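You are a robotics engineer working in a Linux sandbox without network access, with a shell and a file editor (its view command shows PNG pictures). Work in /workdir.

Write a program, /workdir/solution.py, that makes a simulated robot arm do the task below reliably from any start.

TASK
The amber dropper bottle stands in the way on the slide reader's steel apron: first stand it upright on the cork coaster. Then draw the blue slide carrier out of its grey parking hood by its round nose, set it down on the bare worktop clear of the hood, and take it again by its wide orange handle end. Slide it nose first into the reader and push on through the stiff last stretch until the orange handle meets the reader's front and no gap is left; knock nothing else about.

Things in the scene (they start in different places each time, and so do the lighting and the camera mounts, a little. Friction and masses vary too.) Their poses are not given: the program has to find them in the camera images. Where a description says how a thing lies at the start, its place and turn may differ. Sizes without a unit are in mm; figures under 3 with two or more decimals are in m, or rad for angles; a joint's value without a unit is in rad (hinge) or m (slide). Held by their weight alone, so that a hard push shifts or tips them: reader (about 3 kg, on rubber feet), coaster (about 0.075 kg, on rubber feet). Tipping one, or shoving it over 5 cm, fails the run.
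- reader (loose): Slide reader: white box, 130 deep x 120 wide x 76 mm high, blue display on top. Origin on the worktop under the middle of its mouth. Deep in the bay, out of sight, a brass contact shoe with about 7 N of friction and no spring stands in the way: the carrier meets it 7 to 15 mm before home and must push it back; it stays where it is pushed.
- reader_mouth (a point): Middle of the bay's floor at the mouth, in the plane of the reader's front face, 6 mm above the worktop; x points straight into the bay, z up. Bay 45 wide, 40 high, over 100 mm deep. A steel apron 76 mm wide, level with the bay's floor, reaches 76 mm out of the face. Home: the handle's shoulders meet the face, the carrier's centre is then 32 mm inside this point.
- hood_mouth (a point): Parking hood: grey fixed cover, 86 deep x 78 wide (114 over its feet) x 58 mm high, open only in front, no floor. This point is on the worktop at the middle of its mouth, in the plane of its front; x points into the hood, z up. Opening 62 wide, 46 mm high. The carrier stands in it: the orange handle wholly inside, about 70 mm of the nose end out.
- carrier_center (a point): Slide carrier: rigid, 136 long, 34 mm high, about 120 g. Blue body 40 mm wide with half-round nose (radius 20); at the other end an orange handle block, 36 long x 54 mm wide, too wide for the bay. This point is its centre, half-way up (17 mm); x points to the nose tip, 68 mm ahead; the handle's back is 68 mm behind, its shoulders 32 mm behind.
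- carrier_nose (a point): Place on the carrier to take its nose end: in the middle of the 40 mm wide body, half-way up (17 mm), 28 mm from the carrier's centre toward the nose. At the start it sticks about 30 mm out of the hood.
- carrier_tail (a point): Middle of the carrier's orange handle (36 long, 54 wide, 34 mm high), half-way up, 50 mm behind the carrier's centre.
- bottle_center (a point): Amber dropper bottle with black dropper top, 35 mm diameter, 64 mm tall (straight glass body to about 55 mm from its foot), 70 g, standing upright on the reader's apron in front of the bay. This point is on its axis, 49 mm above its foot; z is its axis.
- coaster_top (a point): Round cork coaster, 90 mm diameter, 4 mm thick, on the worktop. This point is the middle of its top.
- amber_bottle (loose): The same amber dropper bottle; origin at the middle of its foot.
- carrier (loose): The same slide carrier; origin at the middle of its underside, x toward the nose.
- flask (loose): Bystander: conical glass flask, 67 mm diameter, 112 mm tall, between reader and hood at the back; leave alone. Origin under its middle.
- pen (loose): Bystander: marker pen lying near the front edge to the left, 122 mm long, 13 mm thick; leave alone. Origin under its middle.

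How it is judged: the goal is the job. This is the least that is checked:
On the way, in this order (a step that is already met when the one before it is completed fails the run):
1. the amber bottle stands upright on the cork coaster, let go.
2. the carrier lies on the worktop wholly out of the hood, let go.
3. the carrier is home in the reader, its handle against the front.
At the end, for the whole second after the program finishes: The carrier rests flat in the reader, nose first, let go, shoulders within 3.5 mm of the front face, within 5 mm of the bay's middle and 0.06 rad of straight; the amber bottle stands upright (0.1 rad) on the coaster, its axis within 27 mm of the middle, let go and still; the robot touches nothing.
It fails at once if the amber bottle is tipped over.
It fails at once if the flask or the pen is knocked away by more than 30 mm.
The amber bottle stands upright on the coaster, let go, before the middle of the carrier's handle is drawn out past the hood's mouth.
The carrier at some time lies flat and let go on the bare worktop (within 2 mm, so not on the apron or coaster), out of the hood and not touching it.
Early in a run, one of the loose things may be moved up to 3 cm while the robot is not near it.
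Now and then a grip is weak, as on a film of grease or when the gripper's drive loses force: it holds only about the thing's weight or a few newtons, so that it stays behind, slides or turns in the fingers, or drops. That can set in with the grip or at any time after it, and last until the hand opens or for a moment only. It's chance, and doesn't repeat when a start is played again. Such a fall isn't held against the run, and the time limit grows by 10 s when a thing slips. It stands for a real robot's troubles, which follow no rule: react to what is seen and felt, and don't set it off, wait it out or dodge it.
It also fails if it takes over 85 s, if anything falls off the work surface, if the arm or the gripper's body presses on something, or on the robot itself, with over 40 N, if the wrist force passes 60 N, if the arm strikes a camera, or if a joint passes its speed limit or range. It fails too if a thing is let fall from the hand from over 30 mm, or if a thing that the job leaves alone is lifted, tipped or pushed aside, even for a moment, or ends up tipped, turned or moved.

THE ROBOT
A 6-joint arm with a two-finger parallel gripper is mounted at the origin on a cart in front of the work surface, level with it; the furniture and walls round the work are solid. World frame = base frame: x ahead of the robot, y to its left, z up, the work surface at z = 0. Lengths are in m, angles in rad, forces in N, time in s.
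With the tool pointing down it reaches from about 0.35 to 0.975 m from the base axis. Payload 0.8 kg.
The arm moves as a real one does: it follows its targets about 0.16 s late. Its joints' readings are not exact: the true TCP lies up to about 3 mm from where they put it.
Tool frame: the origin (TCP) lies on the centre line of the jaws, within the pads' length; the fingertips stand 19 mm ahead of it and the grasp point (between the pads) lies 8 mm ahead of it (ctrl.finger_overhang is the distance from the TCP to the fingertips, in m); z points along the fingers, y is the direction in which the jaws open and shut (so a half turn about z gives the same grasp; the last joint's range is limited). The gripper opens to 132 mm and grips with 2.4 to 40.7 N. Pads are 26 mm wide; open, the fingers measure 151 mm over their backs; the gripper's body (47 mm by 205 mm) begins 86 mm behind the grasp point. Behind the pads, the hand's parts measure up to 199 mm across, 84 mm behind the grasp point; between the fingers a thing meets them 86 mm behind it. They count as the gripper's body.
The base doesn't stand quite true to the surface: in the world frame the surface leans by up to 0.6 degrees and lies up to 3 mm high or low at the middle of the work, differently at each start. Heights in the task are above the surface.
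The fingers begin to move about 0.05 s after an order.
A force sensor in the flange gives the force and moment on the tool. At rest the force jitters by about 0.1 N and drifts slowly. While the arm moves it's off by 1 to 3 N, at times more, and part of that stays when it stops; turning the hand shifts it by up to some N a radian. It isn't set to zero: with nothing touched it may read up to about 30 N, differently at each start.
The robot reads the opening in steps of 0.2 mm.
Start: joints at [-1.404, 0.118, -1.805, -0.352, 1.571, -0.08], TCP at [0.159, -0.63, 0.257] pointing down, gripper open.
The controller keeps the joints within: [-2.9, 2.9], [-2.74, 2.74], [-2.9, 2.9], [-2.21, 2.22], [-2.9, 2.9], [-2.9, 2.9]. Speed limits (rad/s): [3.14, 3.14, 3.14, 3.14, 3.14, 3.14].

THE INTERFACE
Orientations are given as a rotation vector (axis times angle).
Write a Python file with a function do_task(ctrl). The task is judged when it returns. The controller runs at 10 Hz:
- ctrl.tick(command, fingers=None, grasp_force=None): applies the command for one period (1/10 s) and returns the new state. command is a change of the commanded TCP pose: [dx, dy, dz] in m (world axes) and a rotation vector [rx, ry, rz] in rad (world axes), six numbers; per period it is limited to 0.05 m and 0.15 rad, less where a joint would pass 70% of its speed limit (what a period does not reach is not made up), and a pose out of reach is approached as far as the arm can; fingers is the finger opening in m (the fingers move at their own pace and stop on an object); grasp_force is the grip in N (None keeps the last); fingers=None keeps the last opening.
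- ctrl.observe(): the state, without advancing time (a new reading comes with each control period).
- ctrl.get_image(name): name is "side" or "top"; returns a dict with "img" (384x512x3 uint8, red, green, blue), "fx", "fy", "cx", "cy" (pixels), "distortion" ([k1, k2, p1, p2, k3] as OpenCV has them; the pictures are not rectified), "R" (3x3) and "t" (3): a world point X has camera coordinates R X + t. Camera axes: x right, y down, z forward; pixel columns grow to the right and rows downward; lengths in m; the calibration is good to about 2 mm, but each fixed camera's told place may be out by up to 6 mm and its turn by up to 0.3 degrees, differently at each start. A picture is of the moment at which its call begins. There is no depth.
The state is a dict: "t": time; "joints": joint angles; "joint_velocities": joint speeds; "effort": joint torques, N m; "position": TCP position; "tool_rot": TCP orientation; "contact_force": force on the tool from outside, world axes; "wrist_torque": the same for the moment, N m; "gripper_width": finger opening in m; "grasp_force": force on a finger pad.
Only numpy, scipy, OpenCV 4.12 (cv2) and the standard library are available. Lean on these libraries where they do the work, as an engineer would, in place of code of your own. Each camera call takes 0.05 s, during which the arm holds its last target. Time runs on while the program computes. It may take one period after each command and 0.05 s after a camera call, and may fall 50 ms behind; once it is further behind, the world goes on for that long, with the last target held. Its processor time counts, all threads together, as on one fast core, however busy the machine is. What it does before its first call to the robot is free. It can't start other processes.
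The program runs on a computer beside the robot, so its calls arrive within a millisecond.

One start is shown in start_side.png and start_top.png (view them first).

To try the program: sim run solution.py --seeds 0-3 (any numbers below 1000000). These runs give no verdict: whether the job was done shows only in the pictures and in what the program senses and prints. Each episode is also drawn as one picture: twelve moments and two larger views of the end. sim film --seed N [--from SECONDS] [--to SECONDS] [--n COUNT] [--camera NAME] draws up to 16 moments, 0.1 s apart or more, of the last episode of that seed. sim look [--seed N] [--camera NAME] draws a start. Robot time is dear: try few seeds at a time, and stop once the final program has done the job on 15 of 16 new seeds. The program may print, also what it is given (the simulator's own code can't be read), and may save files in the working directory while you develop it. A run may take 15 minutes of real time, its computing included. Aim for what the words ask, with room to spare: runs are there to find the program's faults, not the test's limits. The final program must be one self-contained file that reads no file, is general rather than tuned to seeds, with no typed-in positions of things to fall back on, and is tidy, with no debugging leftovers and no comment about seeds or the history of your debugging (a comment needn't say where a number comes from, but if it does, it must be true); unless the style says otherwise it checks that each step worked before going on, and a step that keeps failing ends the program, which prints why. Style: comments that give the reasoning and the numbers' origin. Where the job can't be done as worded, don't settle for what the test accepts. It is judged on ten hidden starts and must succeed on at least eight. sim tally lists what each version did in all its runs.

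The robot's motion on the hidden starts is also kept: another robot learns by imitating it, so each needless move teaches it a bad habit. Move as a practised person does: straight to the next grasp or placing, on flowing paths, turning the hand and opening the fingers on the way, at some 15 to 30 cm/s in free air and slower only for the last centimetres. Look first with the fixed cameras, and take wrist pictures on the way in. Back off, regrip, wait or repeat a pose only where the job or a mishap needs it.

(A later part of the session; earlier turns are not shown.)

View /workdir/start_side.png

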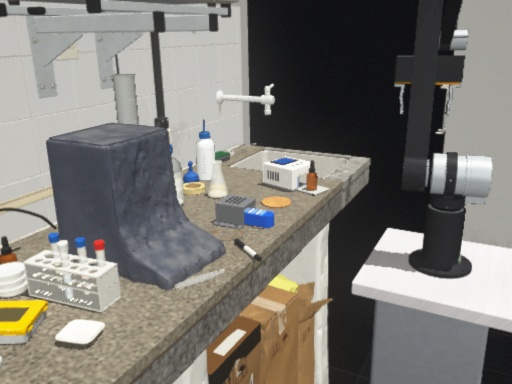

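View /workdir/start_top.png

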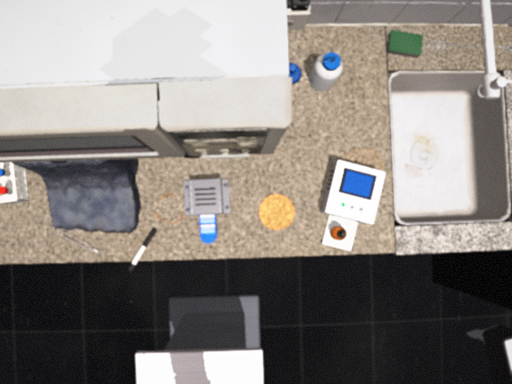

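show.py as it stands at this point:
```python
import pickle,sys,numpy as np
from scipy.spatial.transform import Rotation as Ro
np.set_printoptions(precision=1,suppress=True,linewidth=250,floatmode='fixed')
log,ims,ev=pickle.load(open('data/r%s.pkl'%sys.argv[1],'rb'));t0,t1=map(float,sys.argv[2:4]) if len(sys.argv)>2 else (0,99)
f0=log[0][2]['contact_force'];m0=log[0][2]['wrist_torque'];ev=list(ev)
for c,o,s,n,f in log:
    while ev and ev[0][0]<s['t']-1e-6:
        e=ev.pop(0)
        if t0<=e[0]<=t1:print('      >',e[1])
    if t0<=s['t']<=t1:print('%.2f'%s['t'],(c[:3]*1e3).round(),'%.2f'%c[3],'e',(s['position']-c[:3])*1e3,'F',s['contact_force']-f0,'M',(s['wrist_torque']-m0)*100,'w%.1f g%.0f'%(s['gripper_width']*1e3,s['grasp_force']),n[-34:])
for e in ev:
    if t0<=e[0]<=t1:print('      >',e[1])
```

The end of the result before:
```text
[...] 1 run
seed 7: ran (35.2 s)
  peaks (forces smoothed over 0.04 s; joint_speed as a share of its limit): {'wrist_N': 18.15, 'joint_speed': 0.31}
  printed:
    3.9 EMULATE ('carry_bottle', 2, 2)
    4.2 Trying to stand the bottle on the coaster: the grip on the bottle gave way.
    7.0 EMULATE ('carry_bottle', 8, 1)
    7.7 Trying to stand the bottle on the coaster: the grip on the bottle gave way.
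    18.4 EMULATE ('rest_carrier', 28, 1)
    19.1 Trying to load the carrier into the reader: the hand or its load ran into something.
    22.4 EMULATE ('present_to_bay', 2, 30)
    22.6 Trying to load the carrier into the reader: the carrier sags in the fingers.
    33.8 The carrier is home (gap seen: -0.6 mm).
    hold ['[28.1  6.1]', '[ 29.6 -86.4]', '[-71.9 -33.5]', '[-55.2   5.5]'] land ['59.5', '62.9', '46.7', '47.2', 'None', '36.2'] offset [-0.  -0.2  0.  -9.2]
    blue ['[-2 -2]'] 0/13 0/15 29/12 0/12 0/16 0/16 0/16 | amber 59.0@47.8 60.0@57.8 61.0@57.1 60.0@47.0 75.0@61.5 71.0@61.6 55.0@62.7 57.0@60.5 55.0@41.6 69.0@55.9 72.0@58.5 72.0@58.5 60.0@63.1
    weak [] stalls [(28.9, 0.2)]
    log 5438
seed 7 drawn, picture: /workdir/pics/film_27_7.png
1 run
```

```bash
cd /workdir && python3 show.py 2507 15.8 23.2 | cut -c1-140 | grep -v "PLATE\|READER\|COASTER\|BOTTLE"; python3 show.py 5438 18 27 | cut -c1-140 | grep -v "PLATE\|READER\|COASTER\|BOTTLE"
```

View /workdir/pics/film_26_6.png

```text
15.80 [365.0  52.0  45.0] -0.44 e [-0.1  4.0  0.8] F [-3.1 -1.2 -0.9] M [ -7.4  14.3 -30.6] w39.9 g40 carrier/rest_carrier/travel/follow
15.90 [366.0  51.0  45.0] -0.55 e [-1.3  3.6  0.8] F [-3.1  0.2 -3.0] M [ -4.1  14.0 -30.8] w39.9 g40 carrier/rest_carrier/travel/follow
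16.00 [368.0  51.0  45.0] -0.65 e [-3.0  2.4  0.9] F [-2.8 -0.3 -0.7] M [ -4.5  11.9 -30.1] w39.9 g40 carrier/rest_carrier/travel/follow
16.10 [371.0  52.0  45.0] -0.76 e [-5.9  1.5  0.4] F [-3.8  0.8 -0.1] M [ -1.7  11.5 -29.7] w39.9 g40 carrier/rest_carrier/travel/follow
16.20 [374.0  54.0  45.0] -0.87 e [-10.7   0.1  -2.2] F [-2.4 -1.4 -1.1] M [ -0.6  14.9 -27.0] w39.9 g40 carrier/rest_carrier/travel/follow
16.30 [378.0  56.0  45.0] -0.97 e [-12.0  -2.4  -2.4] F [-2.9 -1.7 -0.2] M [ -3.0  10.2 -24.9] w39.9 g40 carrier/rest_carrier/travel/follow
16.40 [383.0  59.0  45.0] -1.08 e [-10.9  -5.6  -0.7] F [-0.7 -0.6  0.9] M [ -5.4   5.1 -19.8] w39.9 g40 carrier/rest_carrier/travel/follow
      > blue_below 50/13
16.55 [389.0  60.0  44.0] -1.15 e [-10.7  -4.6   0.2] F [-0.5  0.1  1.3] M [ -1.2  11.2 -15.0] w39.9 g40 rrier/take_to_refuge/travel/follow
16.65 [394.0  62.0  42.0] -1.19 e [-11.9  -4.3   2.1] F [-0.5 -1.6  2.9] M [ -1.9  29.3 -14.2] w40.2 g39 rrier/take_to_refuge/travel/follow
16.75 [399.0  62.0  40.0] -1.22 e [-9.3 -3.6  3.8] F [-1.1 -0.5  3.9] M [-2.0 37.9 -7.9] w40.2 g39 rrier/take_to_refuge/travel/follow
16.85 [401.0  63.0  39.0] -1.23 e [-4.9 -3.0  4.6] F [-1.4  1.1  8.0] M [-1.3 54.9 -5.1] w40.2 g39 rrier/take_to_refuge/travel/follow
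16.95 [401.0  63.0  36.0] -1.23 e [-0.5 -2.3  7.5] F [-3.0 -0.2 10.7] M [-0.1 77.4 -4.7] w40.2 g39 over_carrier/lay_down/w/touch_down
17.05 [401.0  63.0  33.0] -1.23 e [ 3.1 -1.7 10.3] F [-4.3 -0.8 14.0] M [  0.6 106.1  -4.8] w40.2 g39 over_carrier/lay_down/w/touch_down
17.15 [401.0  63.0  31.0] -1.23 e [ 6.6 -1.2 13.2] F [-4.1  0.2 17.3] M [  1.7 122.7  -7.3] w40.2 g39 over_carrier/lay_down/w/touch_down
17.25 [401.0  63.0  28.0] -1.23 e [10.0 -0.5 16.2] F [-4.6  0.1 20.5] M [  1.4 134.1  -8.6] w40.2 g39 over_carrier/lay_down/w/touch_down
17.35 [401.0  63.0  44.0] -1.23 e [12.0 -0.2  0.3] F [2.4 0.6 9.1] M [  5.5 -42.2  -6.0] w40.2 g39 over_carrier/lay_down/w/touch_down
      > touch_down 44.0
17.45 [401.0  63.0  44.0] -1.23 e [ 2.7 -3.1 -2.4] F [ 0.2  0.1 -1.0] M [  2.0 -17.7  -5.6] w44.7 g1 recover_carrier/lay_down/release
17.55 [401.0  63.0  44.0] -1.23 e [ 0.6 -2.4 -1.0] F [ 1.5  0.3 -0.8] M [ 1.5 -1.0 -4.8] w62.5 g0 recover_carrier/lay_down/release
17.65 [401.0  63.0  44.0] -1.23 e [-1.5 -1.3 -1.1] F [-1.4  0.1 -0.7] M [ 0.2  5.1 -6.3] w70.8 g0 recover_carrier/lay_down/release
      > fit ['CARRIER_EDGES'] [ 409.9   31.6 1952.9] d[ 2.3  5.2 77.7] sup 1.00 seen 0.58
      > check_hold [ 29.4 -76. ]
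17.80 [402.0  59.0  43.0] -1.23 e [-0.8  3.7  1.3] F [ 1.4 -0.2  1.6] M [ 0.6 -8.6 -4.6] w71.9 g0 arrier/take_handle/approach/follow
17.90 [406.0  50.0  42.0] -1.22 e [-7.7 13.3  0.3] F [-1.1 -0.5  0.6] M [ 0.1 12.5 -6.0] w71.9 g0 arrier/take_handle/approach/follow
18.00 [412.0  34.0  39.0] -1.21 e [-8.4 20.6  4.2] F [-0.9  0.1  0.9] M [ 0.1 -0.8 -6.7] w72.1 g0 arrier/take_handle/approach/follow
18.10 [419.0  16.0  36.0] -1.20 e [-12.3  27.3   3.7] F [ 0.0 -0.5  0.1] M [ 6.2  4.4 -7.5] w72.1 g0 arrier/take_handle/approach/follow
18.20 [425.0   2.0  34.0] -1.19 e [-10.7  24.4   4.1] F [-0.4 -1.0  0.9] M [ 1.0  1.4 -8.3] w72.1 g0 arrier/take_handle/approach/follow
18.30 [429.0  -8.0  32.0] -1.18 e [-9.0 18.2  3.4] F [ 0.3 -0.3  0.7] M [ 0.3  2.0 -8.3] w72.1 g0 arrier/take_handle/approach/follow
18.40 [431.0 -15.0  31.0] -1.18 e [-6.9 10.3  2.5] F [ 0.8 -0.3  1.3] M [  1.7   1.1 -10.1] w72.1 g0 arrier/take_handle/approach/follow
18.50 [432.0 -17.0  31.0] -1.18 e [-4.4  0.9  1.7] F [-0.8 -1.3  1.3] M [-17.7   5.5  -9.1] w72.1 g0 arrier/take_handle/approach/follow
18.60 [432.0 -17.0  31.0] -1.18 e [-1.7  1.9  1.0] F [ 0.8  0.7 -0.1] M [ 0.6  1.8 -8.4] w72.1 g0 arrier/take_handle/approach/settle
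18.70 [432.0 -17.0  31.0] -1.18 e [-1.2 -1.7  0.6] F [-0.1 -0.0  0.5] M [ 0.1  0.7 -8.4] w72.1 g0 arrier/take_handle/approach/settle
18.80 [432.0 -17.0  31.0] -1.18 e [-0.6  0.2  0.4] F [-0.4  0.9  1.2] M [ 1.1  3.6 -7.4] w67.6 g0 load_carrier/take_handle/grip
18.90 [432.0 -17.0  31.0] -1.18 e [-0.3  0.9  0.4] F [-0.6  0.1  0.3] M [ 0.6  2.7 -7.5] w53.9 g40 load_carrier/take_handle/grip
19.00 [432.0 -17.0  31.0] -1.18 e [-0.2  0.9  0.4] F [-1.1 -0.0  0.6] M [ 6.0  9.6 -7.2] w53.9 g40 load_carrier/take_handle/grip
19.10 [432.0 -17.0  34.0] -1.18 e [ 0.0  1.2 -3.1] F [-0.6  0.2  0.4] M [11.5  6.9 -7.3] w53.9 g40 rrier/present_to_bay/travel/follow
19.20 [430.0 -19.0  43.0] -1.19 e [ -0.1   2.2 -11.3] F [-0.9  0.6 -1.1] M [-2.0 -6.3 -8.1] w53.9 g40 rrier/present_to_bay/travel/follow
19.30 [426.0 -26.0  50.0] -1.23 e [  2.2   5.1 -12.3] F [-1.0  0.8 -2.3] M [-7.8  6.1 -3.4] w53.9 g40 rrier/present_to_bay/travel/follow
19.40 [418.0 -36.0  54.0] -1.30 e [11.2 13.7 -6.4] F [-0.1  0.0 -1.1] M [-5.6 -4.4 -6.1] w53.9 g40 rrier/present_to_bay/travel/follow
      > blue_below 0/17
19.55 [410.0 -48.0  59.0] -1.38 e [14.1 14.4 -1.9] F [ 1.1  0.2 -0.7] M [-1.8 -6.9 -2.8] w53.9 g40 rrier/present_to_bay/travel/follow
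19.65 [402.0 -60.0  64.0] -1.46 e [12.9 15.7 -4.6] F [ 0.3  1.6 -0.7] M [-3.6  1.2  0.5] w53.9 g40 rrier/present_to_bay/travel/follow
19.75 [394.0 -71.0  68.0] -1.54 e [13.6 16.0 -4.4] F [ 1.1  0.5 -1.2] M [-1.7 -4.9  4.1] w53.9 g40 rrier/present_to_bay/travel/follow
19.85 [387.0 -82.0  73.0] -1.62 e [12.9 15.4 -4.6] F [ 2.1  0.7 -2.8] M [-5.8 -2.1  9.2] w53.9 g40 rrier/present_to_bay/travel/follow
19.95 [380.0 -93.0  78.0] -1.70 e [12.1 15.1 -4.8] F [ 1.9  1.1 -2.0] M [-5.8 -2.1 15.4] w53.9 g40 rrier/present_to_bay/travel/follow
20.05 [ 374.0 -104.0   84.0] -1.79 e [11.4 14.7 -4.9] F [ 2.1  1.3 -0.2] M [-4.0 -5.2 19.4] w53.9 g40 rrier/present_to_bay/travel/follow
20.15 [ 369.0 -114.0   89.0] -1.87 e [10.3 14.1 -5.1] F [1.7 0.3 0.1] M [-4.8 -3.0 26.6] w53.9 g40 rrier/present_to_bay/travel/follow
      > blue_below 0/53
20.30 [ 364.0 -124.0   94.0] -1.96 e [ 7.6  9.8 -3.7] F [ 2.3 -1.5 -1.6] M [-4.3 -5.6 36.0] w53.9 g40 rrier/present_to_bay/travel/follow
20.40 [ 360.0 -134.0  100.0] -2.05 e [ 7.7 12.0 -4.9] F [ 1.2 -0.2  0.4] M [ 4.0 -5.6 40.7] w53.9 g40 rrier/present_to_bay/travel/follow
20.50 [ 356.0 -143.0  105.0] -2.15 e [ 6.7 14.0 -6.2] F [ 1.7 -0.4  1.3] M [ -0.2 -10.3  48.8] w53.9 g40 rrier/present_to_bay/travel/follow
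20.60 [ 354.0 -152.0  111.0] -2.24 e [ 1.9 13.8 -9.7] F [ 1.5 -1.8  1.0] M [-0.1 -9.9 54.7] w53.9 g40 rrier/present_to_bay/travel/follow
20.70 [ 353.0 -161.0  115.0] -2.34 e [-0.3 13.5 -8.7] F [ 1.4 -2.7  1.0] M [  0.6 -11.6  59.9] w51.0 g0 rrier/present_to_bay/travel/follow
20.80 [ 352.0 -167.0  114.0] -2.41 e [-1.0 10.6 -3.5] F [ 1.9 -3.3  0.0] M [ -2.7 -12.5  66.8] w33.1 g0 rrier/take_to_refuge/travel/follow
20.90 [ 351.0 -171.0  105.0] -2.49 e [-1.6  8.0  6.6] F [ 1.7 -2.2  1.3] M [-3.5 -9.2 73.8] w12.8 g0 rrier/take_to_refuge/travel/follow
21.00 [ 350.0 -163.0  112.0] -2.49 e [-1.7 -4.1 -3.1] F [ 1.7 -2.9 -0.0] M [ -1.5 -15.2  78.2] w1.7 g0 ecover_carrier/take_to_refuge/halt
21.10 [ 350.0 -163.0  112.0] -2.49 e [-0.8 -5.4 -0.2] F [ 3.7 -4.3  1.9] M [ -4.0 -16.3  81.0] w5.1 g0 recover_carrier/release
21.20 [ 350.0 -163.0  112.0] -2.49 e [-2.1 -3.4 -0.2] F [ 1.5 -4.2 -0.5] M [-10.2  -6.0  82.7] w22.9 g0 recover_carrier/release
21.30 [ 350.0 -163.0  112.0] -2.49 e [0.8 0.3 0.8] F [ 3.1 -2.7  0.3] M [ -1.1 -19.6  82.3] w43.1 g0 recover_carrier/release
21.40 [ 350.0 -163.0  112.0] -2.49 e [-0.9  0.1 -0.2] F [ 2.4 -3.2  0.4] M [ -1.6 -12.1  82.5] w63.8 g0 recover_carrier/release
21.50 [ 350.0 -163.0  112.0] -2.49 e [0.8 1.1 0.7] F [ 2.4 -3.1  0.8] M [ -3.5 -15.4  84.4] w74.5 g0 recover_carrier/release
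21.60 [ 350.0 -163.0  115.0] -2.49 e [-0.2  1.6 -2.9] F [ 2.6 -4.0  0.2] M [ -2.6 -13.6  81.4] w75.8 g0 recover_carrier/stand_back/follow
21.70 [ 350.0 -163.0  122.0] -2.49 e [-0.7  1.5 -8.7] F [ 2.3 -2.7  0.8] M [ -5.6 -16.6  81.7] w75.9 g0 recover_carrier/stand_back/follow
21.80 [ 346.0 -161.0  124.0] -2.54 e [ 1.3  0.3 -7.3] F [ 2.9 -2.2  0.1] M [ -5.8 -14.0  82.6] w75.9 g0 ier/stand_back/reach/travel/follow
21.90 [ 341.0 -159.0  122.0] -2.61 e [ 6.4 -2.2  0.4] F [ 2.3 -2.4  1.3] M [ -4.7 -15.8  85.5] w76.1 g0 ier/stand_back/reach/travel/follow
22.00 [ 333.0 -155.0  118.0] -2.71 e [12.9 -5.9  8.8] F [ 2.5 -2.2  0.1] M [ -6.1 -18.6  87.9] w76.1 g0 ier/stand_back/reach/travel/follow
22.10 [ 324.0 -151.0  113.0] -2.82 e [16.5 -8.0 13.0] F [ 2.3 -4.4  0.1] M [ -4.8 -17.5  93.0] w76.1 g0 ier/stand_back/reach/travel/follow
22.20 [ 317.0 -147.0  109.0] -2.91 e [15.4 -7.4 12.0] F [ 2.0 -4.1  1.2] M [ -4.8 -16.4  97.4] w76.1 g0 ier/stand_back/reach/travel/follow
22.30 [ 311.0 -144.0  106.0] -2.99 e [14.3 -6.9 11.8] F [ 1.1 -4.3  0.5] M [ -6.6 -17.0 103.3] w76.1 g0 ier/stand_back/reach/travel/follow
22.40 [ 306.0 -142.0  103.0] -3.05 e [12.2 -5.9 10.6] F [ 1.9 -4.6 -1.1] M [ -9.3 -15.9 106.1] w76.1 g0 ier/stand_back/reach/travel/follow
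22.50 [ 302.0 -140.0  101.0] -3.10 e [10.3 -5.1  9.7] F [ 2.2 -5.3 -0.1] M [ -9.2 -16.4 109.5] w76.1 g0 ier/stand_back/reach/travel/follow
22.60 [ 300.0 -139.0  100.0] -3.12 e [ 8.3 -4.1  8.6] F [ 2.2 -5.0  0.3] M [-11.0 -16.1 110.1] w76.1 g0 ier/stand_back/reach/travel/follow
22.70 [ 300.0 -139.0  100.0] -3.13 e [ 6.3 -3.2  7.6] F [ 1.4 -4.6  0.2] M [ -9.9 -17.3 112.2] w76.1 g0 ier/stand_back/reach/travel/follow
22.80 [ 300.0 -139.0  100.0] -3.13 e [ 3.9 -2.1  5.5] F [ 1.7 -5.0  0.7] M [ -9.9 -18.7 112.3] w76.1 g0 recover_carrier/stand_back/settle
22.90 [ 300.0 -139.0  100.0] -3.13 e [ 1.9 -1.2  3.2] F [ 1.6 -5.0  0.6] M [-10.4 -17.3 112.3] w76.1 g0 recover_carrier/stand_back/settle
23.00 [ 300.0 -139.0  100.0] -3.13 e [ 1.0 -0.9  2.1] F [ 2.0 -5.2  1.0] M [-11.1 -18.4 113.4] w76.1 g0 recover_carrier/stand_back/settle
23.10 [ 300.0 -139.0  100.0] -3.13 e [ 0.4 -0.7  1.3] F [ 1.9 -5.8  0.9] M [-11.2 -17.6 112.3] w76.1 g0 recover_carrier/stand_back/settle
      > fit ['CARRIER_EDGES'] [ 571.5 -257.6 -177.9] d[0. 0. 0.] sup 0.00 seen 0.36
      > fit ['CARRIER_EDGES'] [ 324.6 -130.5 1099.9] d[  5.3  -7.7 259.9] sup 0.27 seen 0.64
      > fit ['CARRIER_EDGES'] [  392.2   -84.4 -2496.8] d[ 2.  -0.7 23.2] sup 0.12 seen 1.00
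18.00 [414.0 -11.0  45.0] -0.59 e [1.8 5.6 1.2] F [-0.1  1.9 -0.3] M [ 8.4  7.7 -5.5] w39.9 g40 carrier/rest_carrier/travel/follow
18.10 [414.0 -15.0  45.0] -0.70 e [1.5 5.8 1.2] F [-0.8  2.5 -2.7] M [ 7.6  6.9 -6.1] w39.9 g40 carrier/rest_carrier/travel/follow
      > blue_below 0/15
18.25 [414.0 -18.0  45.0] -0.80 e [1.0 5.3 1.2] F [ 0.3  1.4 -1.4] M [ 7.6  5.5 -5.2] w39.9 g40 carrier/rest_carrier/travel/follow
18.35 [414.0 -22.0  45.0] -0.90 e [0.8 6.2 1.2] F [-1.5  2.2 -1.8] M [ 7.7  4.9 -5.1] w39.9 g40 carrier/rest_carrier/travel/follow
18.45 [414.0 -26.0  45.0] -1.00 e [0.5 6.6 1.3] F [-1.7  1.7 -1.3] M [ 8.8  4.1 -4.1] w39.9 g40 carrier/rest_carrier/travel/follow
18.55 [414.0 -29.0  45.0] -1.08 e [0.6 5.6 1.9] F [-1.4  1.1  0.5] M [ 2.7  3.8 -3.9] w39.9 g40 carrier/rest_carrier/travel/follow
18.65 [414.0 -31.0  44.0] -1.13 e [0.9 5.6 3.6] F [1.5 2.5 0.0] M [ 9.0 -7.5  4.2] w39.6 g40 carrier/rest_carrier/travel/follow
18.75 [414.0 -32.0  39.0] -1.16 e [1.1 3.8 8.1] F [-0.7  0.8  2.1] M [ 9.7 21.4 -2.0] w39.6 g40 carrier/rest_carrier/travel/follow
18.85 [415.0 -33.0  36.0] -1.17 e [ 4.1  2.3 11.2] F [-1.1  2.0 10.1] M [23.4 67.6 -2.5] w39.6 g40 carrier/rest_carrier/travel/follow
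18.95 [419.0 -30.0  47.0] -1.17 e [ 2.0 -0.9  0.1] F [-1.4  1.3  9.0] M [17.2 35.0 -2.7] w39.6 g40 er/rest_carrier/travel/follow/halt
19.05 [419.0 -30.0  51.0] -1.16 e [ 0.0 -1.6 -3.6] F [0.7 0.4 1.8] M [  2.3 -12.1  -0.7] w39.6 g40 carrier/rest_carrier/travel/follow
19.15 [419.0 -30.0  51.0] -1.16 e [-3.1 -0.8 -3.5] F [ 1.2  0.2 -0.4] M [ -1.6 -11.2  -1.8] w39.6 g40 carrier/rest_carrier/travel/follow
19.25 [419.0 -30.0  48.0] -1.16 e [-3.9 -0.6 -0.5] F [ 0.1  0.6 -0.5] M [ 1.5 -0.9 -1.4] w39.6 g40 rrier/take_to_refuge/travel/follow
19.35 [419.0 -30.0  42.0] -1.16 e [-3.1 -0.3  5.4] F [-0.3  1.4 -0.8] M [ 2.7  3.0 -1.9] w39.6 g40 rrier/take_to_refuge/travel/follow
19.45 [419.0 -30.0  39.0] -1.16 e [ 1.0 -0.4  8.1] F [-2.3  0.3  4.0] M [ 9.3 23.7 -3.5] w39.6 g40 rrier/take_to_refuge/travel/follow
19.55 [419.0 -30.0  36.0] -1.16 e [ 5.3 -1.0 10.9] F [-3.3  1.6 11.6] M [23.4 96.2 -7.0] w39.6 g40 over_carrier/lay_down/w/touch_down
19.65 [419.0 -30.0  33.0] -1.16 e [ 9.0 -1.6 13.8] F [-4.9  2.1 16.6] M [ 30.2 127.9  -8.9] w39.6 g40 over_carrier/lay_down/w/touch_down
19.75 [419.0 -30.0  47.0] -1.16 e [10.8 -1.8  0.1] F [-1.1  0.8 12.7] M [15.6 44.9 -8.7] w39.6 g40 over_carrier/lay_down/w/touch_down
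      > touch_down 47.2
19.85 [419.0 -30.0  47.0] -1.16 e [ 3.6 -2.3 -1.8] F [ 0.5  1.8 -0.2] M [ 1.4  1.9 -0.9] w44.0 g0 recover_carrier/lay_down/release
19.95 [419.0 -30.0  47.0] -1.16 e [ 3.1 -2.4  0.4] F [-0.5  0.6  1.0] M [ 2.0 -2.3 -2.6] w61.9 g0 recover_carrier/lay_down/release
20.05 [419.0 -30.0  47.0] -1.16 e [ 1.5 -0.4  0.5] F [-0.1  1.2 -0.3] M [ 2.0  5.1 -1.6] w70.8 g0 recover_carrier/lay_down/release
      > fit ['CARRIER_EDGES'] [  435.4   -57.5 -4257.9] d[ 5.5 -1.5 54.5] sup 1.00 seen 0.57
      > check_hold [ 29.6 -86.4]
20.20 [419.0 -30.0  51.0] -1.16 e [ 2.3 -0.2 -1.4] F [0.4 1.5 0.7] M [ 1.7 -4.5 -2.3] w71.9 g0 andle/approach/reach/travel/follow
20.30 [419.0 -31.0  60.0] -1.16 e [ -1.2   1.8 -10.3] F [-0.8  1.1 -0.3] M [ 2.5  2.7 -1.5] w71.9 g0 andle/approach/reach/travel/follow
20.40 [423.0 -37.0  66.0] -1.15 e [ -4.6   7.7 -10.2] F [ 0.0  1.7 -0.1] M [ 3.9 -2.2 -1.5] w72.1 g0 andle/approach/reach/travel/follow
20.50 [430.0 -50.0  67.0] -1.14 e [-12.6  16.9  -8.3] F [-1.8  1.3 -1.2] M [ 6.1  6.5 -2.0] w72.1 g0 andle/approach/reach/travel/follow
20.60 [439.0 -68.0  67.0] -1.13 e [-14.0  24.0  -1.6] F [0.2 0.7 0.7] M [ 3.5  3.0 -1.5] w72.1 g0 andle/approach/reach/travel/follow
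20.70 [448.0 -84.0  67.0] -1.12 e [-13.2  24.4   1.5] F [-1.1  0.2 -0.3] M [ 1.8  0.9 -2.4] w72.1 g0 andle/approach/reach/travel/follow
20.80 [455.0 -96.0  67.0] -1.11 e [-11.8  21.1   2.2] F [1.4 1.6 1.0] M [ 1.5  0.7 -2.3] w72.1 g0 andle/approach/reach/travel/follow
20.90 [ 459.0 -103.0   62.0] -1.11 e [-8.9 14.3  5.8] F [-0.7  2.4  0.5] M [ 2.4  0.5 -1.9] w72.1 g0 andle/approach/reach/travel/follow
21.00 [ 460.0 -105.0   51.0] -1.11 e [-5.0  4.8 14.0] F [0.1 1.9 0.1] M [ 1.5 -0.1 -2.0] w72.1 g0 andle/approach/reach/travel/follow
21.10 [ 460.0 -105.0   40.0] -1.11 e [-2.7 -2.2 16.8] F [-0.1  1.0  0.4] M [ 1.9 -1.5 -2.4] w72.1 g0 andle/approach/reach/travel/follow
21.20 [ 460.0 -105.0   33.0] -1.11 e [-2.4 -4.7 13.0] F [ 0.2 -0.0 -0.5] M [ 2.0  1.5 -3.1] w72.1 g0 andle/approach/reach/travel/follow
21.30 [ 460.0 -105.0   31.0] -1.11 e [ 0.4 -3.4  8.8] F [ 0.4  1.2 -0.6] M [ 0.8 -0.4 -2.2] w72.1 g0 andle/approach/reach/travel/follow
21.40 [ 460.0 -105.0   31.0] -1.11 e [ 0.6 -3.5  4.3] F [-0.3  1.0 -0.3] M [ 2.2  1.2 -2.5] w72.1 g0 arrier/take_handle/approach/settle
21.50 [ 460.0 -105.0   31.0] -1.11 e [ 1.7 -3.4  3.3] F [-0.6  0.9  0.6] M [ 1.4  0.2 -2.3] w72.1 g0 arrier/take_handle/approach/settle
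21.60 [ 460.0 -105.0   31.0] -1.11 e [ 1.7 -2.5  2.5] F [-0.7  0.7 -0.2] M [ 3.6  2.2 -2.7] w72.1 g0 arrier/take_handle/approach/settle
21.70 [ 460.0 -105.0   31.0] -1.11 e [ 2.2 -2.0  2.6] F [-0.3  0.2  0.3] M [ 2.1  0.0 -2.6] w72.1 g0 arrier/take_handle/approach/settle
21.80 [ 460.0 -105.0   31.0] -1.11 e [ 1.6 -1.1  1.9] F [-0.2  0.3  0.0] M [ 2.6  0.4 -3.0] w72.1 g0 arrier/take_handle/approach/settle
21.90 [ 460.0 -105.0   31.0] -1.11 e [ 0.7 -0.4  1.1] F [-0.2  0.5  0.5] M [ 2.0  0.2 -2.6] w72.1 g0 arrier/take_handle/approach/settle
22.00 [ 460.0 -105.0   31.0] -1.11 e [0.5 0.0 0.9] F [0.0 1.0 0.3] M [ 2.3  0.6 -2.3] w67.6 g0 load_carrier/take_handle/grip
22.10 [ 460.0 -105.0   31.0] -1.11 e [ 0.0 -0.3  0.7] F [ 0.7  0.8 -0.4] M [ 0.8 -6.6 -1.6] w53.9 g40 load_carrier/take_handle/grip
22.20 [ 460.0 -105.0   31.0] -1.11 e [ 0.0 -0.2  0.7] F [ 0.0  0.9 -0.2] M [ 1.6 -2.7 -2.2] w53.9 g40 load_carrier/take_handle/grip
22.30 [ 460.0 -105.0   34.0] -1.11 e [ 0.1 -0.2 -2.8] F [-0.4  0.8 -0.3] M [ 0.8 -3.4 -2.1] w53.9 g40 rrier/present_to_bay/travel/follow
22.40 [ 460.0 -107.0   43.0] -1.11 e [ -1.0   1.0 -11.5] F [ 1.2  0.7 -1.3] M [ -3.6 -12.6  -2.0] w53.9 g40 rrier/present_to_bay/travel/foll
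22.50 [ 458.0 -111.0   48.0] -1.15 e [ -1.5   5.2 -12.5] F [-1.0  0.1 -1.1] M [ 4.8  6.0 -2.2] w53.9 g40 rrier/present_to_bay/travel/follow
22.60 [ 454.0 -119.0   49.0] -1.21 e [ 3.6 13.8 -5.8] F [-0.4 -0.1  0.0] M [ 0.5 -2.7 -2.1] w53.9 g40 rrier/present_to_bay/travel/follow
      > blue_below 29/12
22.75 [ 450.0 -125.0   47.0] -1.27 e [5.4 9.4 2.1] F [0.6 0.5 0.0] M [-4.0 -2.6 -0.7] w53.9 g40 rrier/take_to_refuge/travel/follow
22.85 [ 447.0 -129.0   43.0] -1.32 e [6.6 9.8 5.5] F [-0.1  2.9  0.0] M [12.3 -7.7  0.1] w53.9 g40 rrier/take_to_refuge/travel/follow
22.95 [ 446.0 -131.0   40.0] -1.36 e [6.0 6.2 7.6] F [-0.6  1.1 -0.1] M [ 4.7 -1.5  0.2] w53.9 g40 rrier/take_to_refuge/travel/follow
23.05 [ 445.0 -132.0   39.0] -1.37 e [5.4 3.9 7.6] F [-0.5  0.7 -0.4] M [ 4.6 -3.5  0.1] w53.9 g40 rrier/take_to_refuge/travel/follow
23.15 [ 445.0 -132.0   36.0] -1.37 e [3.4 1.9 7.6] F [-0.0  1.4  0.1] M [ 3.1 -3.9  1.2] w53.9 g40 over_carrier/lay_down/w/touch_down
23.25 [ 445.0 -132.0   33.0] -1.37 e [2.0 0.8 6.9] F [0.4 0.6 0.7] M [ 2.2 -5.8  0.8] w53.9 g40 over_carrier/lay_down/w/touch_down
23.35 [ 445.0 -132.0   32.0] -1.37 e [0.9 0.2 4.6] F [ 0.4 -0.0  0.0] M [ 1.6 -5.6  1.0] w53.9 g40 over_carrier/lay_down/w/touch_down
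23.45 [ 445.0 -132.0   31.0] -1.37 e [0.3 0.0 3.4] F [ 0.2  0.5 -0.4] M [ 2.9 -4.5  0.7] w53.9 g40 over_carrier/lay_down/w/touch_down
23.55 [ 445.0 -132.0   29.0] -1.37 e [ 0.1 -0.2  2.9] F [-0.0  0.7  0.3] M [ 2.5 -5.1  0.9] w53.9 g40 over_carrier/lay_down/w/touch_down
23.65 [ 445.0 -132.0   28.0] -1.37 e [-0.0 -0.3  2.7] F [0.2 0.0 0.5] M [ 2.1 -6.0  1.3] w53.9 g40 over_carrier/lay_down/w/touch_down
23.75 [ 445.0 -132.0   26.0] -1.37 e [-0.1 -0.4  2.6] F [0.8 0.6 0.6] M [ 1.5 -6.9  1.8] w53.9 g40 over_carrier/lay_down/w/touch_down
23.85 [ 445.0 -132.0   25.0] -1.37 e [-0.1 -0.4  2.6] F [0.4 0.4 0.1] M [ 1.8 -6.3  1.5] w53.9 g40 over_carrier/lay_down/w/touch_down
23.95 [ 445.0 -132.0   24.0] -1.37 e [-0.2 -0.4  2.5] F [ 0.2  0.2 -0.2] M [ 1.8 -5.7  1.0] w53.9 g40 over_carrier/lay_down/w/touch_down
24.05 [ 445.0 -132.0   22.0] -1.37 e [-0.2 -0.4  2.5] F [0.1 0.3 0.2] M [ 1.3 -5.0  0.3] w53.9 g40 over_carrier/lay_down/w/touch_down
24.15 [ 445.0 -132.0   25.0] -1.37 e [-0.3 -0.0 -1.1] F [0.1 0.0 0.2] M [ 0.1 -6.2  0.8] w53.9 g40 carrier/lay_down/w/touch_down/halt
      > touch_down None
24.25 [ 445.0 -132.0   25.0] -1.37 e [-0.5 -0.1 -1.2] F [0.3 0.7 0.2] M [ 1.4 -0.1  1.5] w59.9 g0 recover_carrier/lay_down/release
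24.35 [ 445.0 -132.0   25.0] -1.37 e [-0.7 -0.3 -1.3] F [0.3 0.5 0.3] M [-0.0 -0.1  1.8] w70.2 g0 recover_carrier/lay_down/release
      > fit ['CARRIER_EDGES'] [  428.4   -62.9 -4480.1] d[-1.3 -1.3 39.5] sup 1.00 seen 0.64
      > check_hold [-71.9 -33.5]
24.50 [ 445.0 -132.0   28.0] -1.37 e [-1.5 -0.1 -5.1] F [ 0.1  0.3 -0.3] M [ 0.7 -0.9  1.1] w71.9 g0 andle/approach/reach/travel/follow
24.60 [ 445.0 -132.0   38.0] -1.37 e [ -2.0   0.1 -12.2] F [-0.1  0.1 -0.6] M [0.5 0.3 0.6] w71.9 g0 andle/approach/reach/travel/follow
24.70 [ 445.0 -132.0   52.0] -1.37 e [ -3.0   0.4 -19.4] F [-0.5 -0.3 -0.2] M [-0.5 -0.9  0.8] w72.1 g0 andle/approach/reach/travel/follow
24.80 [ 444.0 -130.0   62.0] -1.37 e [ -4.2  -0.9 -19.5] F [-0.1  0.4  0.3] M [ 0.7 -0.6  1.5] w72.1 g0 andle/approach/reach/travel/follow
24.90 [ 443.0 -124.0   66.0] -1.35 e [ -4.3  -6.7 -13.2] F [-0.2 -0.5 -0.3] M [-1.0 -0.2  1.3] w72.1 g0 andle/approach/reach/travel/follow
25.00 [ 442.0 -118.0   62.0] -1.34 e [ -3.2 -11.4  -2.2] F [ 0.1  0.1 -0.7] M [-5.8  2.9  1.0] w72.1 g0 andle/approach/reach/travel/follow
25.10 [ 441.0 -116.0   50.0] -1.33 e [-0.1 -6.2 11.1] F [ 0.3  0.2 -1.2] M [0.3 0.7 1.2] w72.1 g0 andle/approach/reach/travel/follow
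25.20 [ 441.0 -116.0   40.0] -1.33 e [ 4.5 -3.5 19.7] F [0.5 0.6 1.1] M [ 2.9 -3.7 -0.7] w72.1 g0 andle/approach/reach/travel/follow
25.30 [ 441.0 -116.0   33.0] -1.33 e [ 3.2 -2.5 16.2] F [ 0.1 -0.1 -0.0] M [1.6 2.0 0.3] w72.1 g0 andle/approach/reach/travel/follow
25.40 [ 441.0 -116.0   31.0] -1.33 e [ 2.6 -1.1 10.0] F [ 0.7 -0.1  0.3] M [ 0.1 -0.6  0.0] w72.1 g0 andle/approach/reach/travel/follow
25.50 [ 441.0 -116.0   31.0] -1.33 e [ 1.5 -0.9  4.7] F [ 0.4  0.3 -0.3] M [-0.1  0.7  0.7] w72.1 g0 arrier/take_handle/approach/settle
25.60 [ 441.0 -116.0   31.0] -1.33 e [ 0.9 -0.5  2.3] F [0.0 0.2 0.1] M [ 0.7 -0.3  0.6] w72.1 g0 arrier/take_handle/approach/settle
25.70 [ 441.0 -116.0   31.0] -1.33 e [ 0.7 -0.5  1.6] F [0.3 0.2 0.6] M [ 1.1 -0.5  0.6] w72.1 g0 arrier/take_handle/approach/settle
25.80 [ 441.0 -116.0   31.0] -1.33 e [ 0.3 -0.3  1.0] F [-0.1  0.8  0.6] M [0.5 0.5 0.7] w67.6 g0 load_carrier/take_handle/grip
25.90 [ 441.0 -116.0   31.0] -1.33 e [ 0.2 -0.3  0.8] F [ 0.1  0.5 -0.4] M [-1.1 -5.0  0.9] w53.9 g40 load_carrier/take_handle/grip
26.00 [ 441.0 -116.0   31.0] -1.33 e [ 0.2 -0.3  0.8] F [-0.3  0.3  0.6] M [3.0 3.5 1.5] w53.9 g40 load_carrier/take_handle/grip
26.10 [ 441.0 -116.0   34.0] -1.33 e [ 0.3 -0.1 -2.7] F [-0.3  0.4  1.0] M [3.1 4.2 1.3] w53.9 g40 rrier/present_to_bay/travel/follow
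26.20 [ 440.0 -118.0   42.0] -1.35 e [ -0.3   2.0 -10.1] F [ 0.7  0.3 -1.3] M [ -6.1 -12.1  -0.1] w53.9 g40 rrier/present_to_bay/travel/foll
26.30 [ 437.0 -124.0   45.0] -1.39 e [ -1.2   5.8 -10.2] F [-1.9  0.3 -2.9] M [-7.4  7.8  3.0] w53.9 g40 rrier/present_to_bay/travel/follow
26.40 [ 433.0 -133.0   46.0] -1.47 e [ 4.8 12.3 -3.9] F [-0.0  1.2 -0.5] M [-2.7 -6.2  1.2] w53.9 g40 rrier/present_to_bay/travel/follow
26.50 [ 427.0 -144.0   46.0] -1.56 e [ 6.5 16.3 -2.5] F [ 1.0  0.2 -2.0] M [-2.9 -1.4  3.1] w53.9 g40 rrier/present_to_bay/travel/follow
      > blue_below 0/12
26.65 [ 422.0 -155.0   46.0] -1.65 e [ 5.6 11.4 -1.1] F [0.9 0.1 0.5] M [-3.3 -4.6  4.8] w53.9 g40 rrier/present_to_bay/travel/follow
26.75 [ 416.0 -165.0   47.0] -1.74 e [ 6.4 13.2 -1.3] F [ 0.1  0.2 -1.1] M [-6.2 -1.1  6.9] w53.9 g40 rrier/present_to_bay/travel/follow
26.85 [ 411.0 -175.0   47.0] -1.84 e [ 7.2 14.4 -1.2] F [-0.3  1.4 -0.7] M [-10.8   2.7   8.6] w53.9 g40 rrier/present_to_bay/travel/follow
26.95 [ 405.0 -185.0   47.0] -1.93 e [ 7.1 14.0 -1.2] F [ 0.3 -1.9 -3.2] M [-11.4   4.2   9.9] w53.9 g40 rrier/present_to_bay/travel/follow
```

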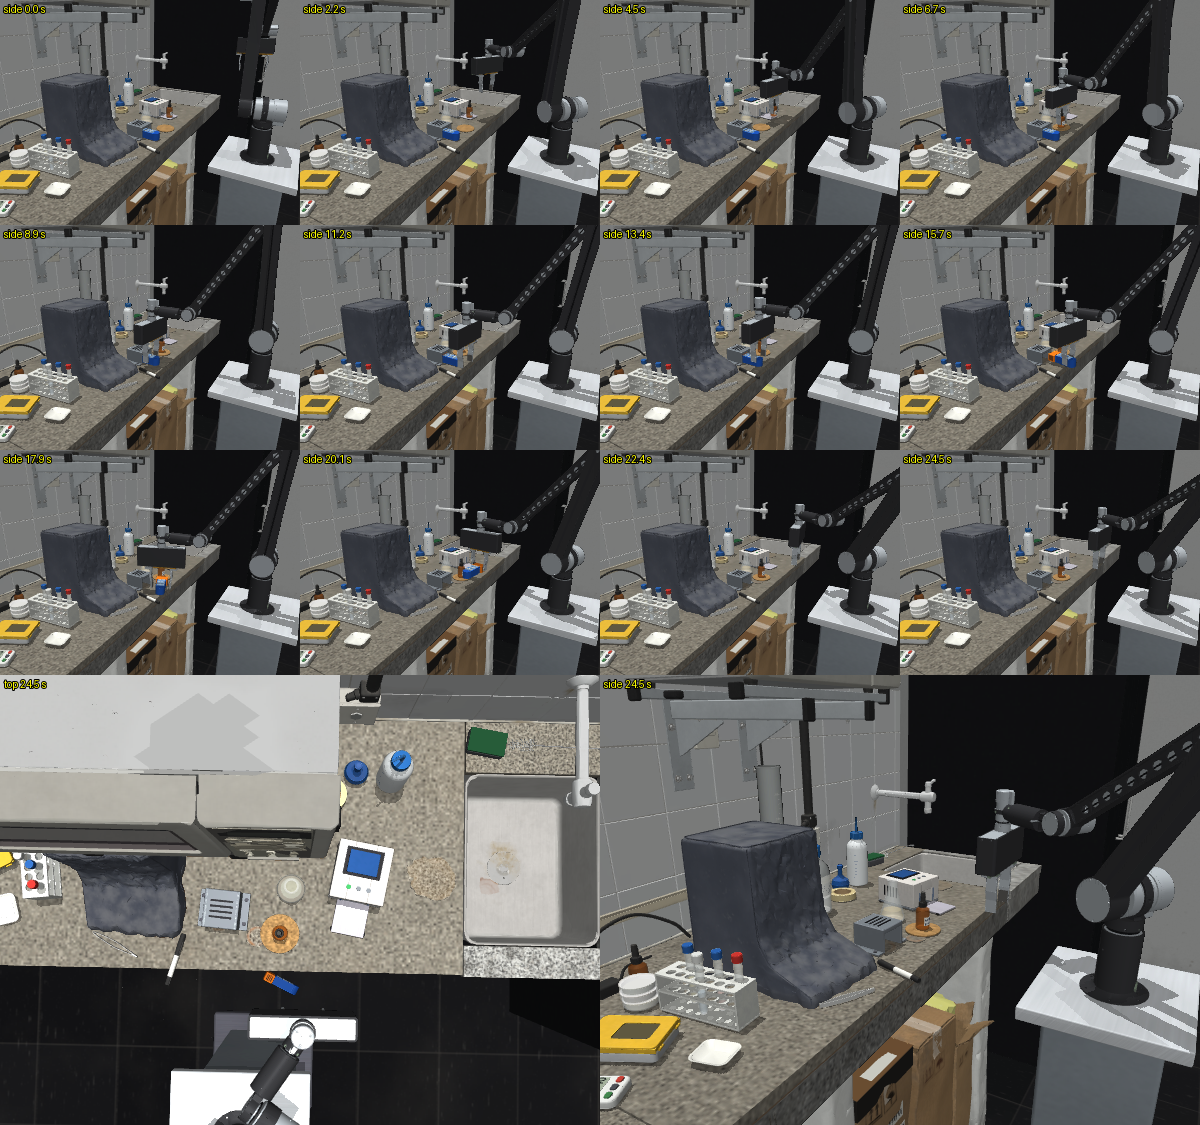

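```bash
cd /workdir && sed "s/^PLAN=\[\]/PLAN=[('slide_home',2,4),('slide_home',12,30)]/" dev.py > emu.py; sim run emu.py --seeds 8; sim run dev.py --seeds 9-12
```

```text
seed 8: ran (47.85 s)
  peaks (forces smoothed over 0.04 s; joint_speed as a share of its limit): {'wrist_N': 31.53, 'joint_speed': 0.55}
  printed:
    11.2 Trying to load the carrier into the reader: the hand or its load ran into something.
    23.9 EMULATE ('slide_home', 2, 4)
    26.7 Trying to load the carrier into the reader: the carrier is not to be seen in the bay.
    34.2 EMULATE ('slide_home', 12, 30)
    37.5 Trying to load the carrier into the reader: a gap of 105.9 mm is left.
    46.5 The carrier is home (gap seen: 0.8 mm).
    hold ['[28.  0.]', '[ 24.9 152.2]', '[26.8 77.9]', '[-51.9  14. ]', '[-52.3 -12.1]', '[-56.6 -12.5]'] land ['46.0', '37.7', '35.8', '37.6', '31.4', '30.9'] offset [ -2.2  -1.9   0.  -15.6]
    blue ['[ 0 -3]'] 0/16 0/19 0/15 0/13 0/18 0/19 0/87 0/28 0/18 0/83 0/25 | amber 67.0@47.9 81.0@61.6 81.0@61.8 81.0@60.8 78.0@59.1 78.0@58.9 66.0@64.7
    weak [] stalls [(28.4, 0.2)]
    log 4467
seed 8 drawn, picture: /workdir/pics/film_28_8.png
1 run
seed 9: ran (23.8 s)
  peaks (forces smoothed over 0.04 s; joint_speed as a share of its limit): {'wrist_N': 14.24, 'joint_speed': 0.33}
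  printed:
    22.4 The carrier is home (gap seen: 2.1 mm).
    hold ['[29.8 14.3]', '[33.7 22.3]', '[-55.9  32. ]'] land ['44.9', '32.4', '38.4'] offset [  5.    3.3   0.  -14.4]
    blue ['[-3  3]'] 0/12 0/12 0/13 0/20 0/20 | amber 48.0@47.5 62.0@62.5 62.0@62.1 62.0@61.3 61.0@60.5 56.0@55.7 46.0@62.4
    weak [] stalls [(5.8, 0.2), (17.6, 0.2)]
    log 8504
seed 10: ran (24.3 s)
  peaks (forces smoothed over 0.04 s; joint_speed as a share of its limit): {'wrist_N': 19.72, 'joint_speed': 0.33}
  printed:
    22.9 The carrier is home (gap seen: 0.6 mm).
    hold ['[ 26.  -12.7]', '[29.1  7.9]', '[-51.5  -2.6]'] land ['47.1', '32.4', '38.6'] offset [ -1.5   2.3   0.  -13.6]
    blue ['[-3  0]'] 0/13 0/14 0/13 0/32 0/46 0/61 0/71 | amber 55.0@47.9 64.0@56.6 69.0@61.9 68.0@61.0 68.0@60.4 56.0@63.9
    weak [] stalls []
    log 4263
seed 11: ran (31.05 s)
  peaks (forces smoothed over 0.04 s; joint_speed as a share of its limit): {'wrist_N': 14.6, 'joint_speed': 0.46}
  printed:
    10.1 Trying to load the carrier into the reader: the grip on the carrier has gone weak.
    12.4 Trying to load the carrier into the reader: the grip on the carrier has gone weak.
    29.6 The carrier is home (gap seen: 0.4 mm).
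    hold ['[28.  0.]', '[28.  0.]', '[30.8  6.3]', '[32.2 -1.6]', '[-52.7  16.7]'] land ['45.0', 'None', '32.3', '32.7', '40.8'] offset [ -8.5  -1.3   0.  -11.3]
    blue ['[-6 -2]'] 0/12 0/15 0/77 0/110 0/49 | amber 63.0@47.7 76.0@61.4 78.0@62.0 78.0@62.0 76.0@60.6 75.0@58.8 61.0@61.9
    weak [(10.1, 8.1), (10.2, 7.0), (10.3, 7.0), (10.4, 7.0), (10.5, 7.0), (10.6, 7.0), (10.7, 7.0), (10.8, 7.0), (10.9, 7.0), (11.0, 7.0), (11.1, 7.0), (11.2, 7.0)] stalls []
    log 3080
seed 12: ran (23.3 s)
  peaks (forces smoothed over 0.04 s; joint_speed as a share of its limit): {'wrist_N': 14.56, 'joint_speed': 0.32}
  printed:
    21.9 The carrier is home (gap seen: -0.4 mm).
    hold ['[26.9  2.3]', '[ 25.3 -31.5]', '[-51.7   1.3]'] land ['45.6', '32.3', '39.9'] offset [ -2.3   4.8   0.  -14.9]
    blue ['[-2 -2]'] 0/13 0/12 0/15 0/21 0/21 | amber 65.0@47.8 74.0@57.0 78.0@60.6 77.0@60.3 76.0@58.9 64.0@63.3
    weak [] stalls []
    log 8428
seed 9 drawn, picture: /workdir/pics/film_32_9.png
seed 10 drawn, picture: /workdir/pics/film_32_10.png
seed 11 drawn, picture: /workdir/pics/film_32_11.png
seed 12 drawn, picture: /workdir/pics/film_32_12.png
4 run
```

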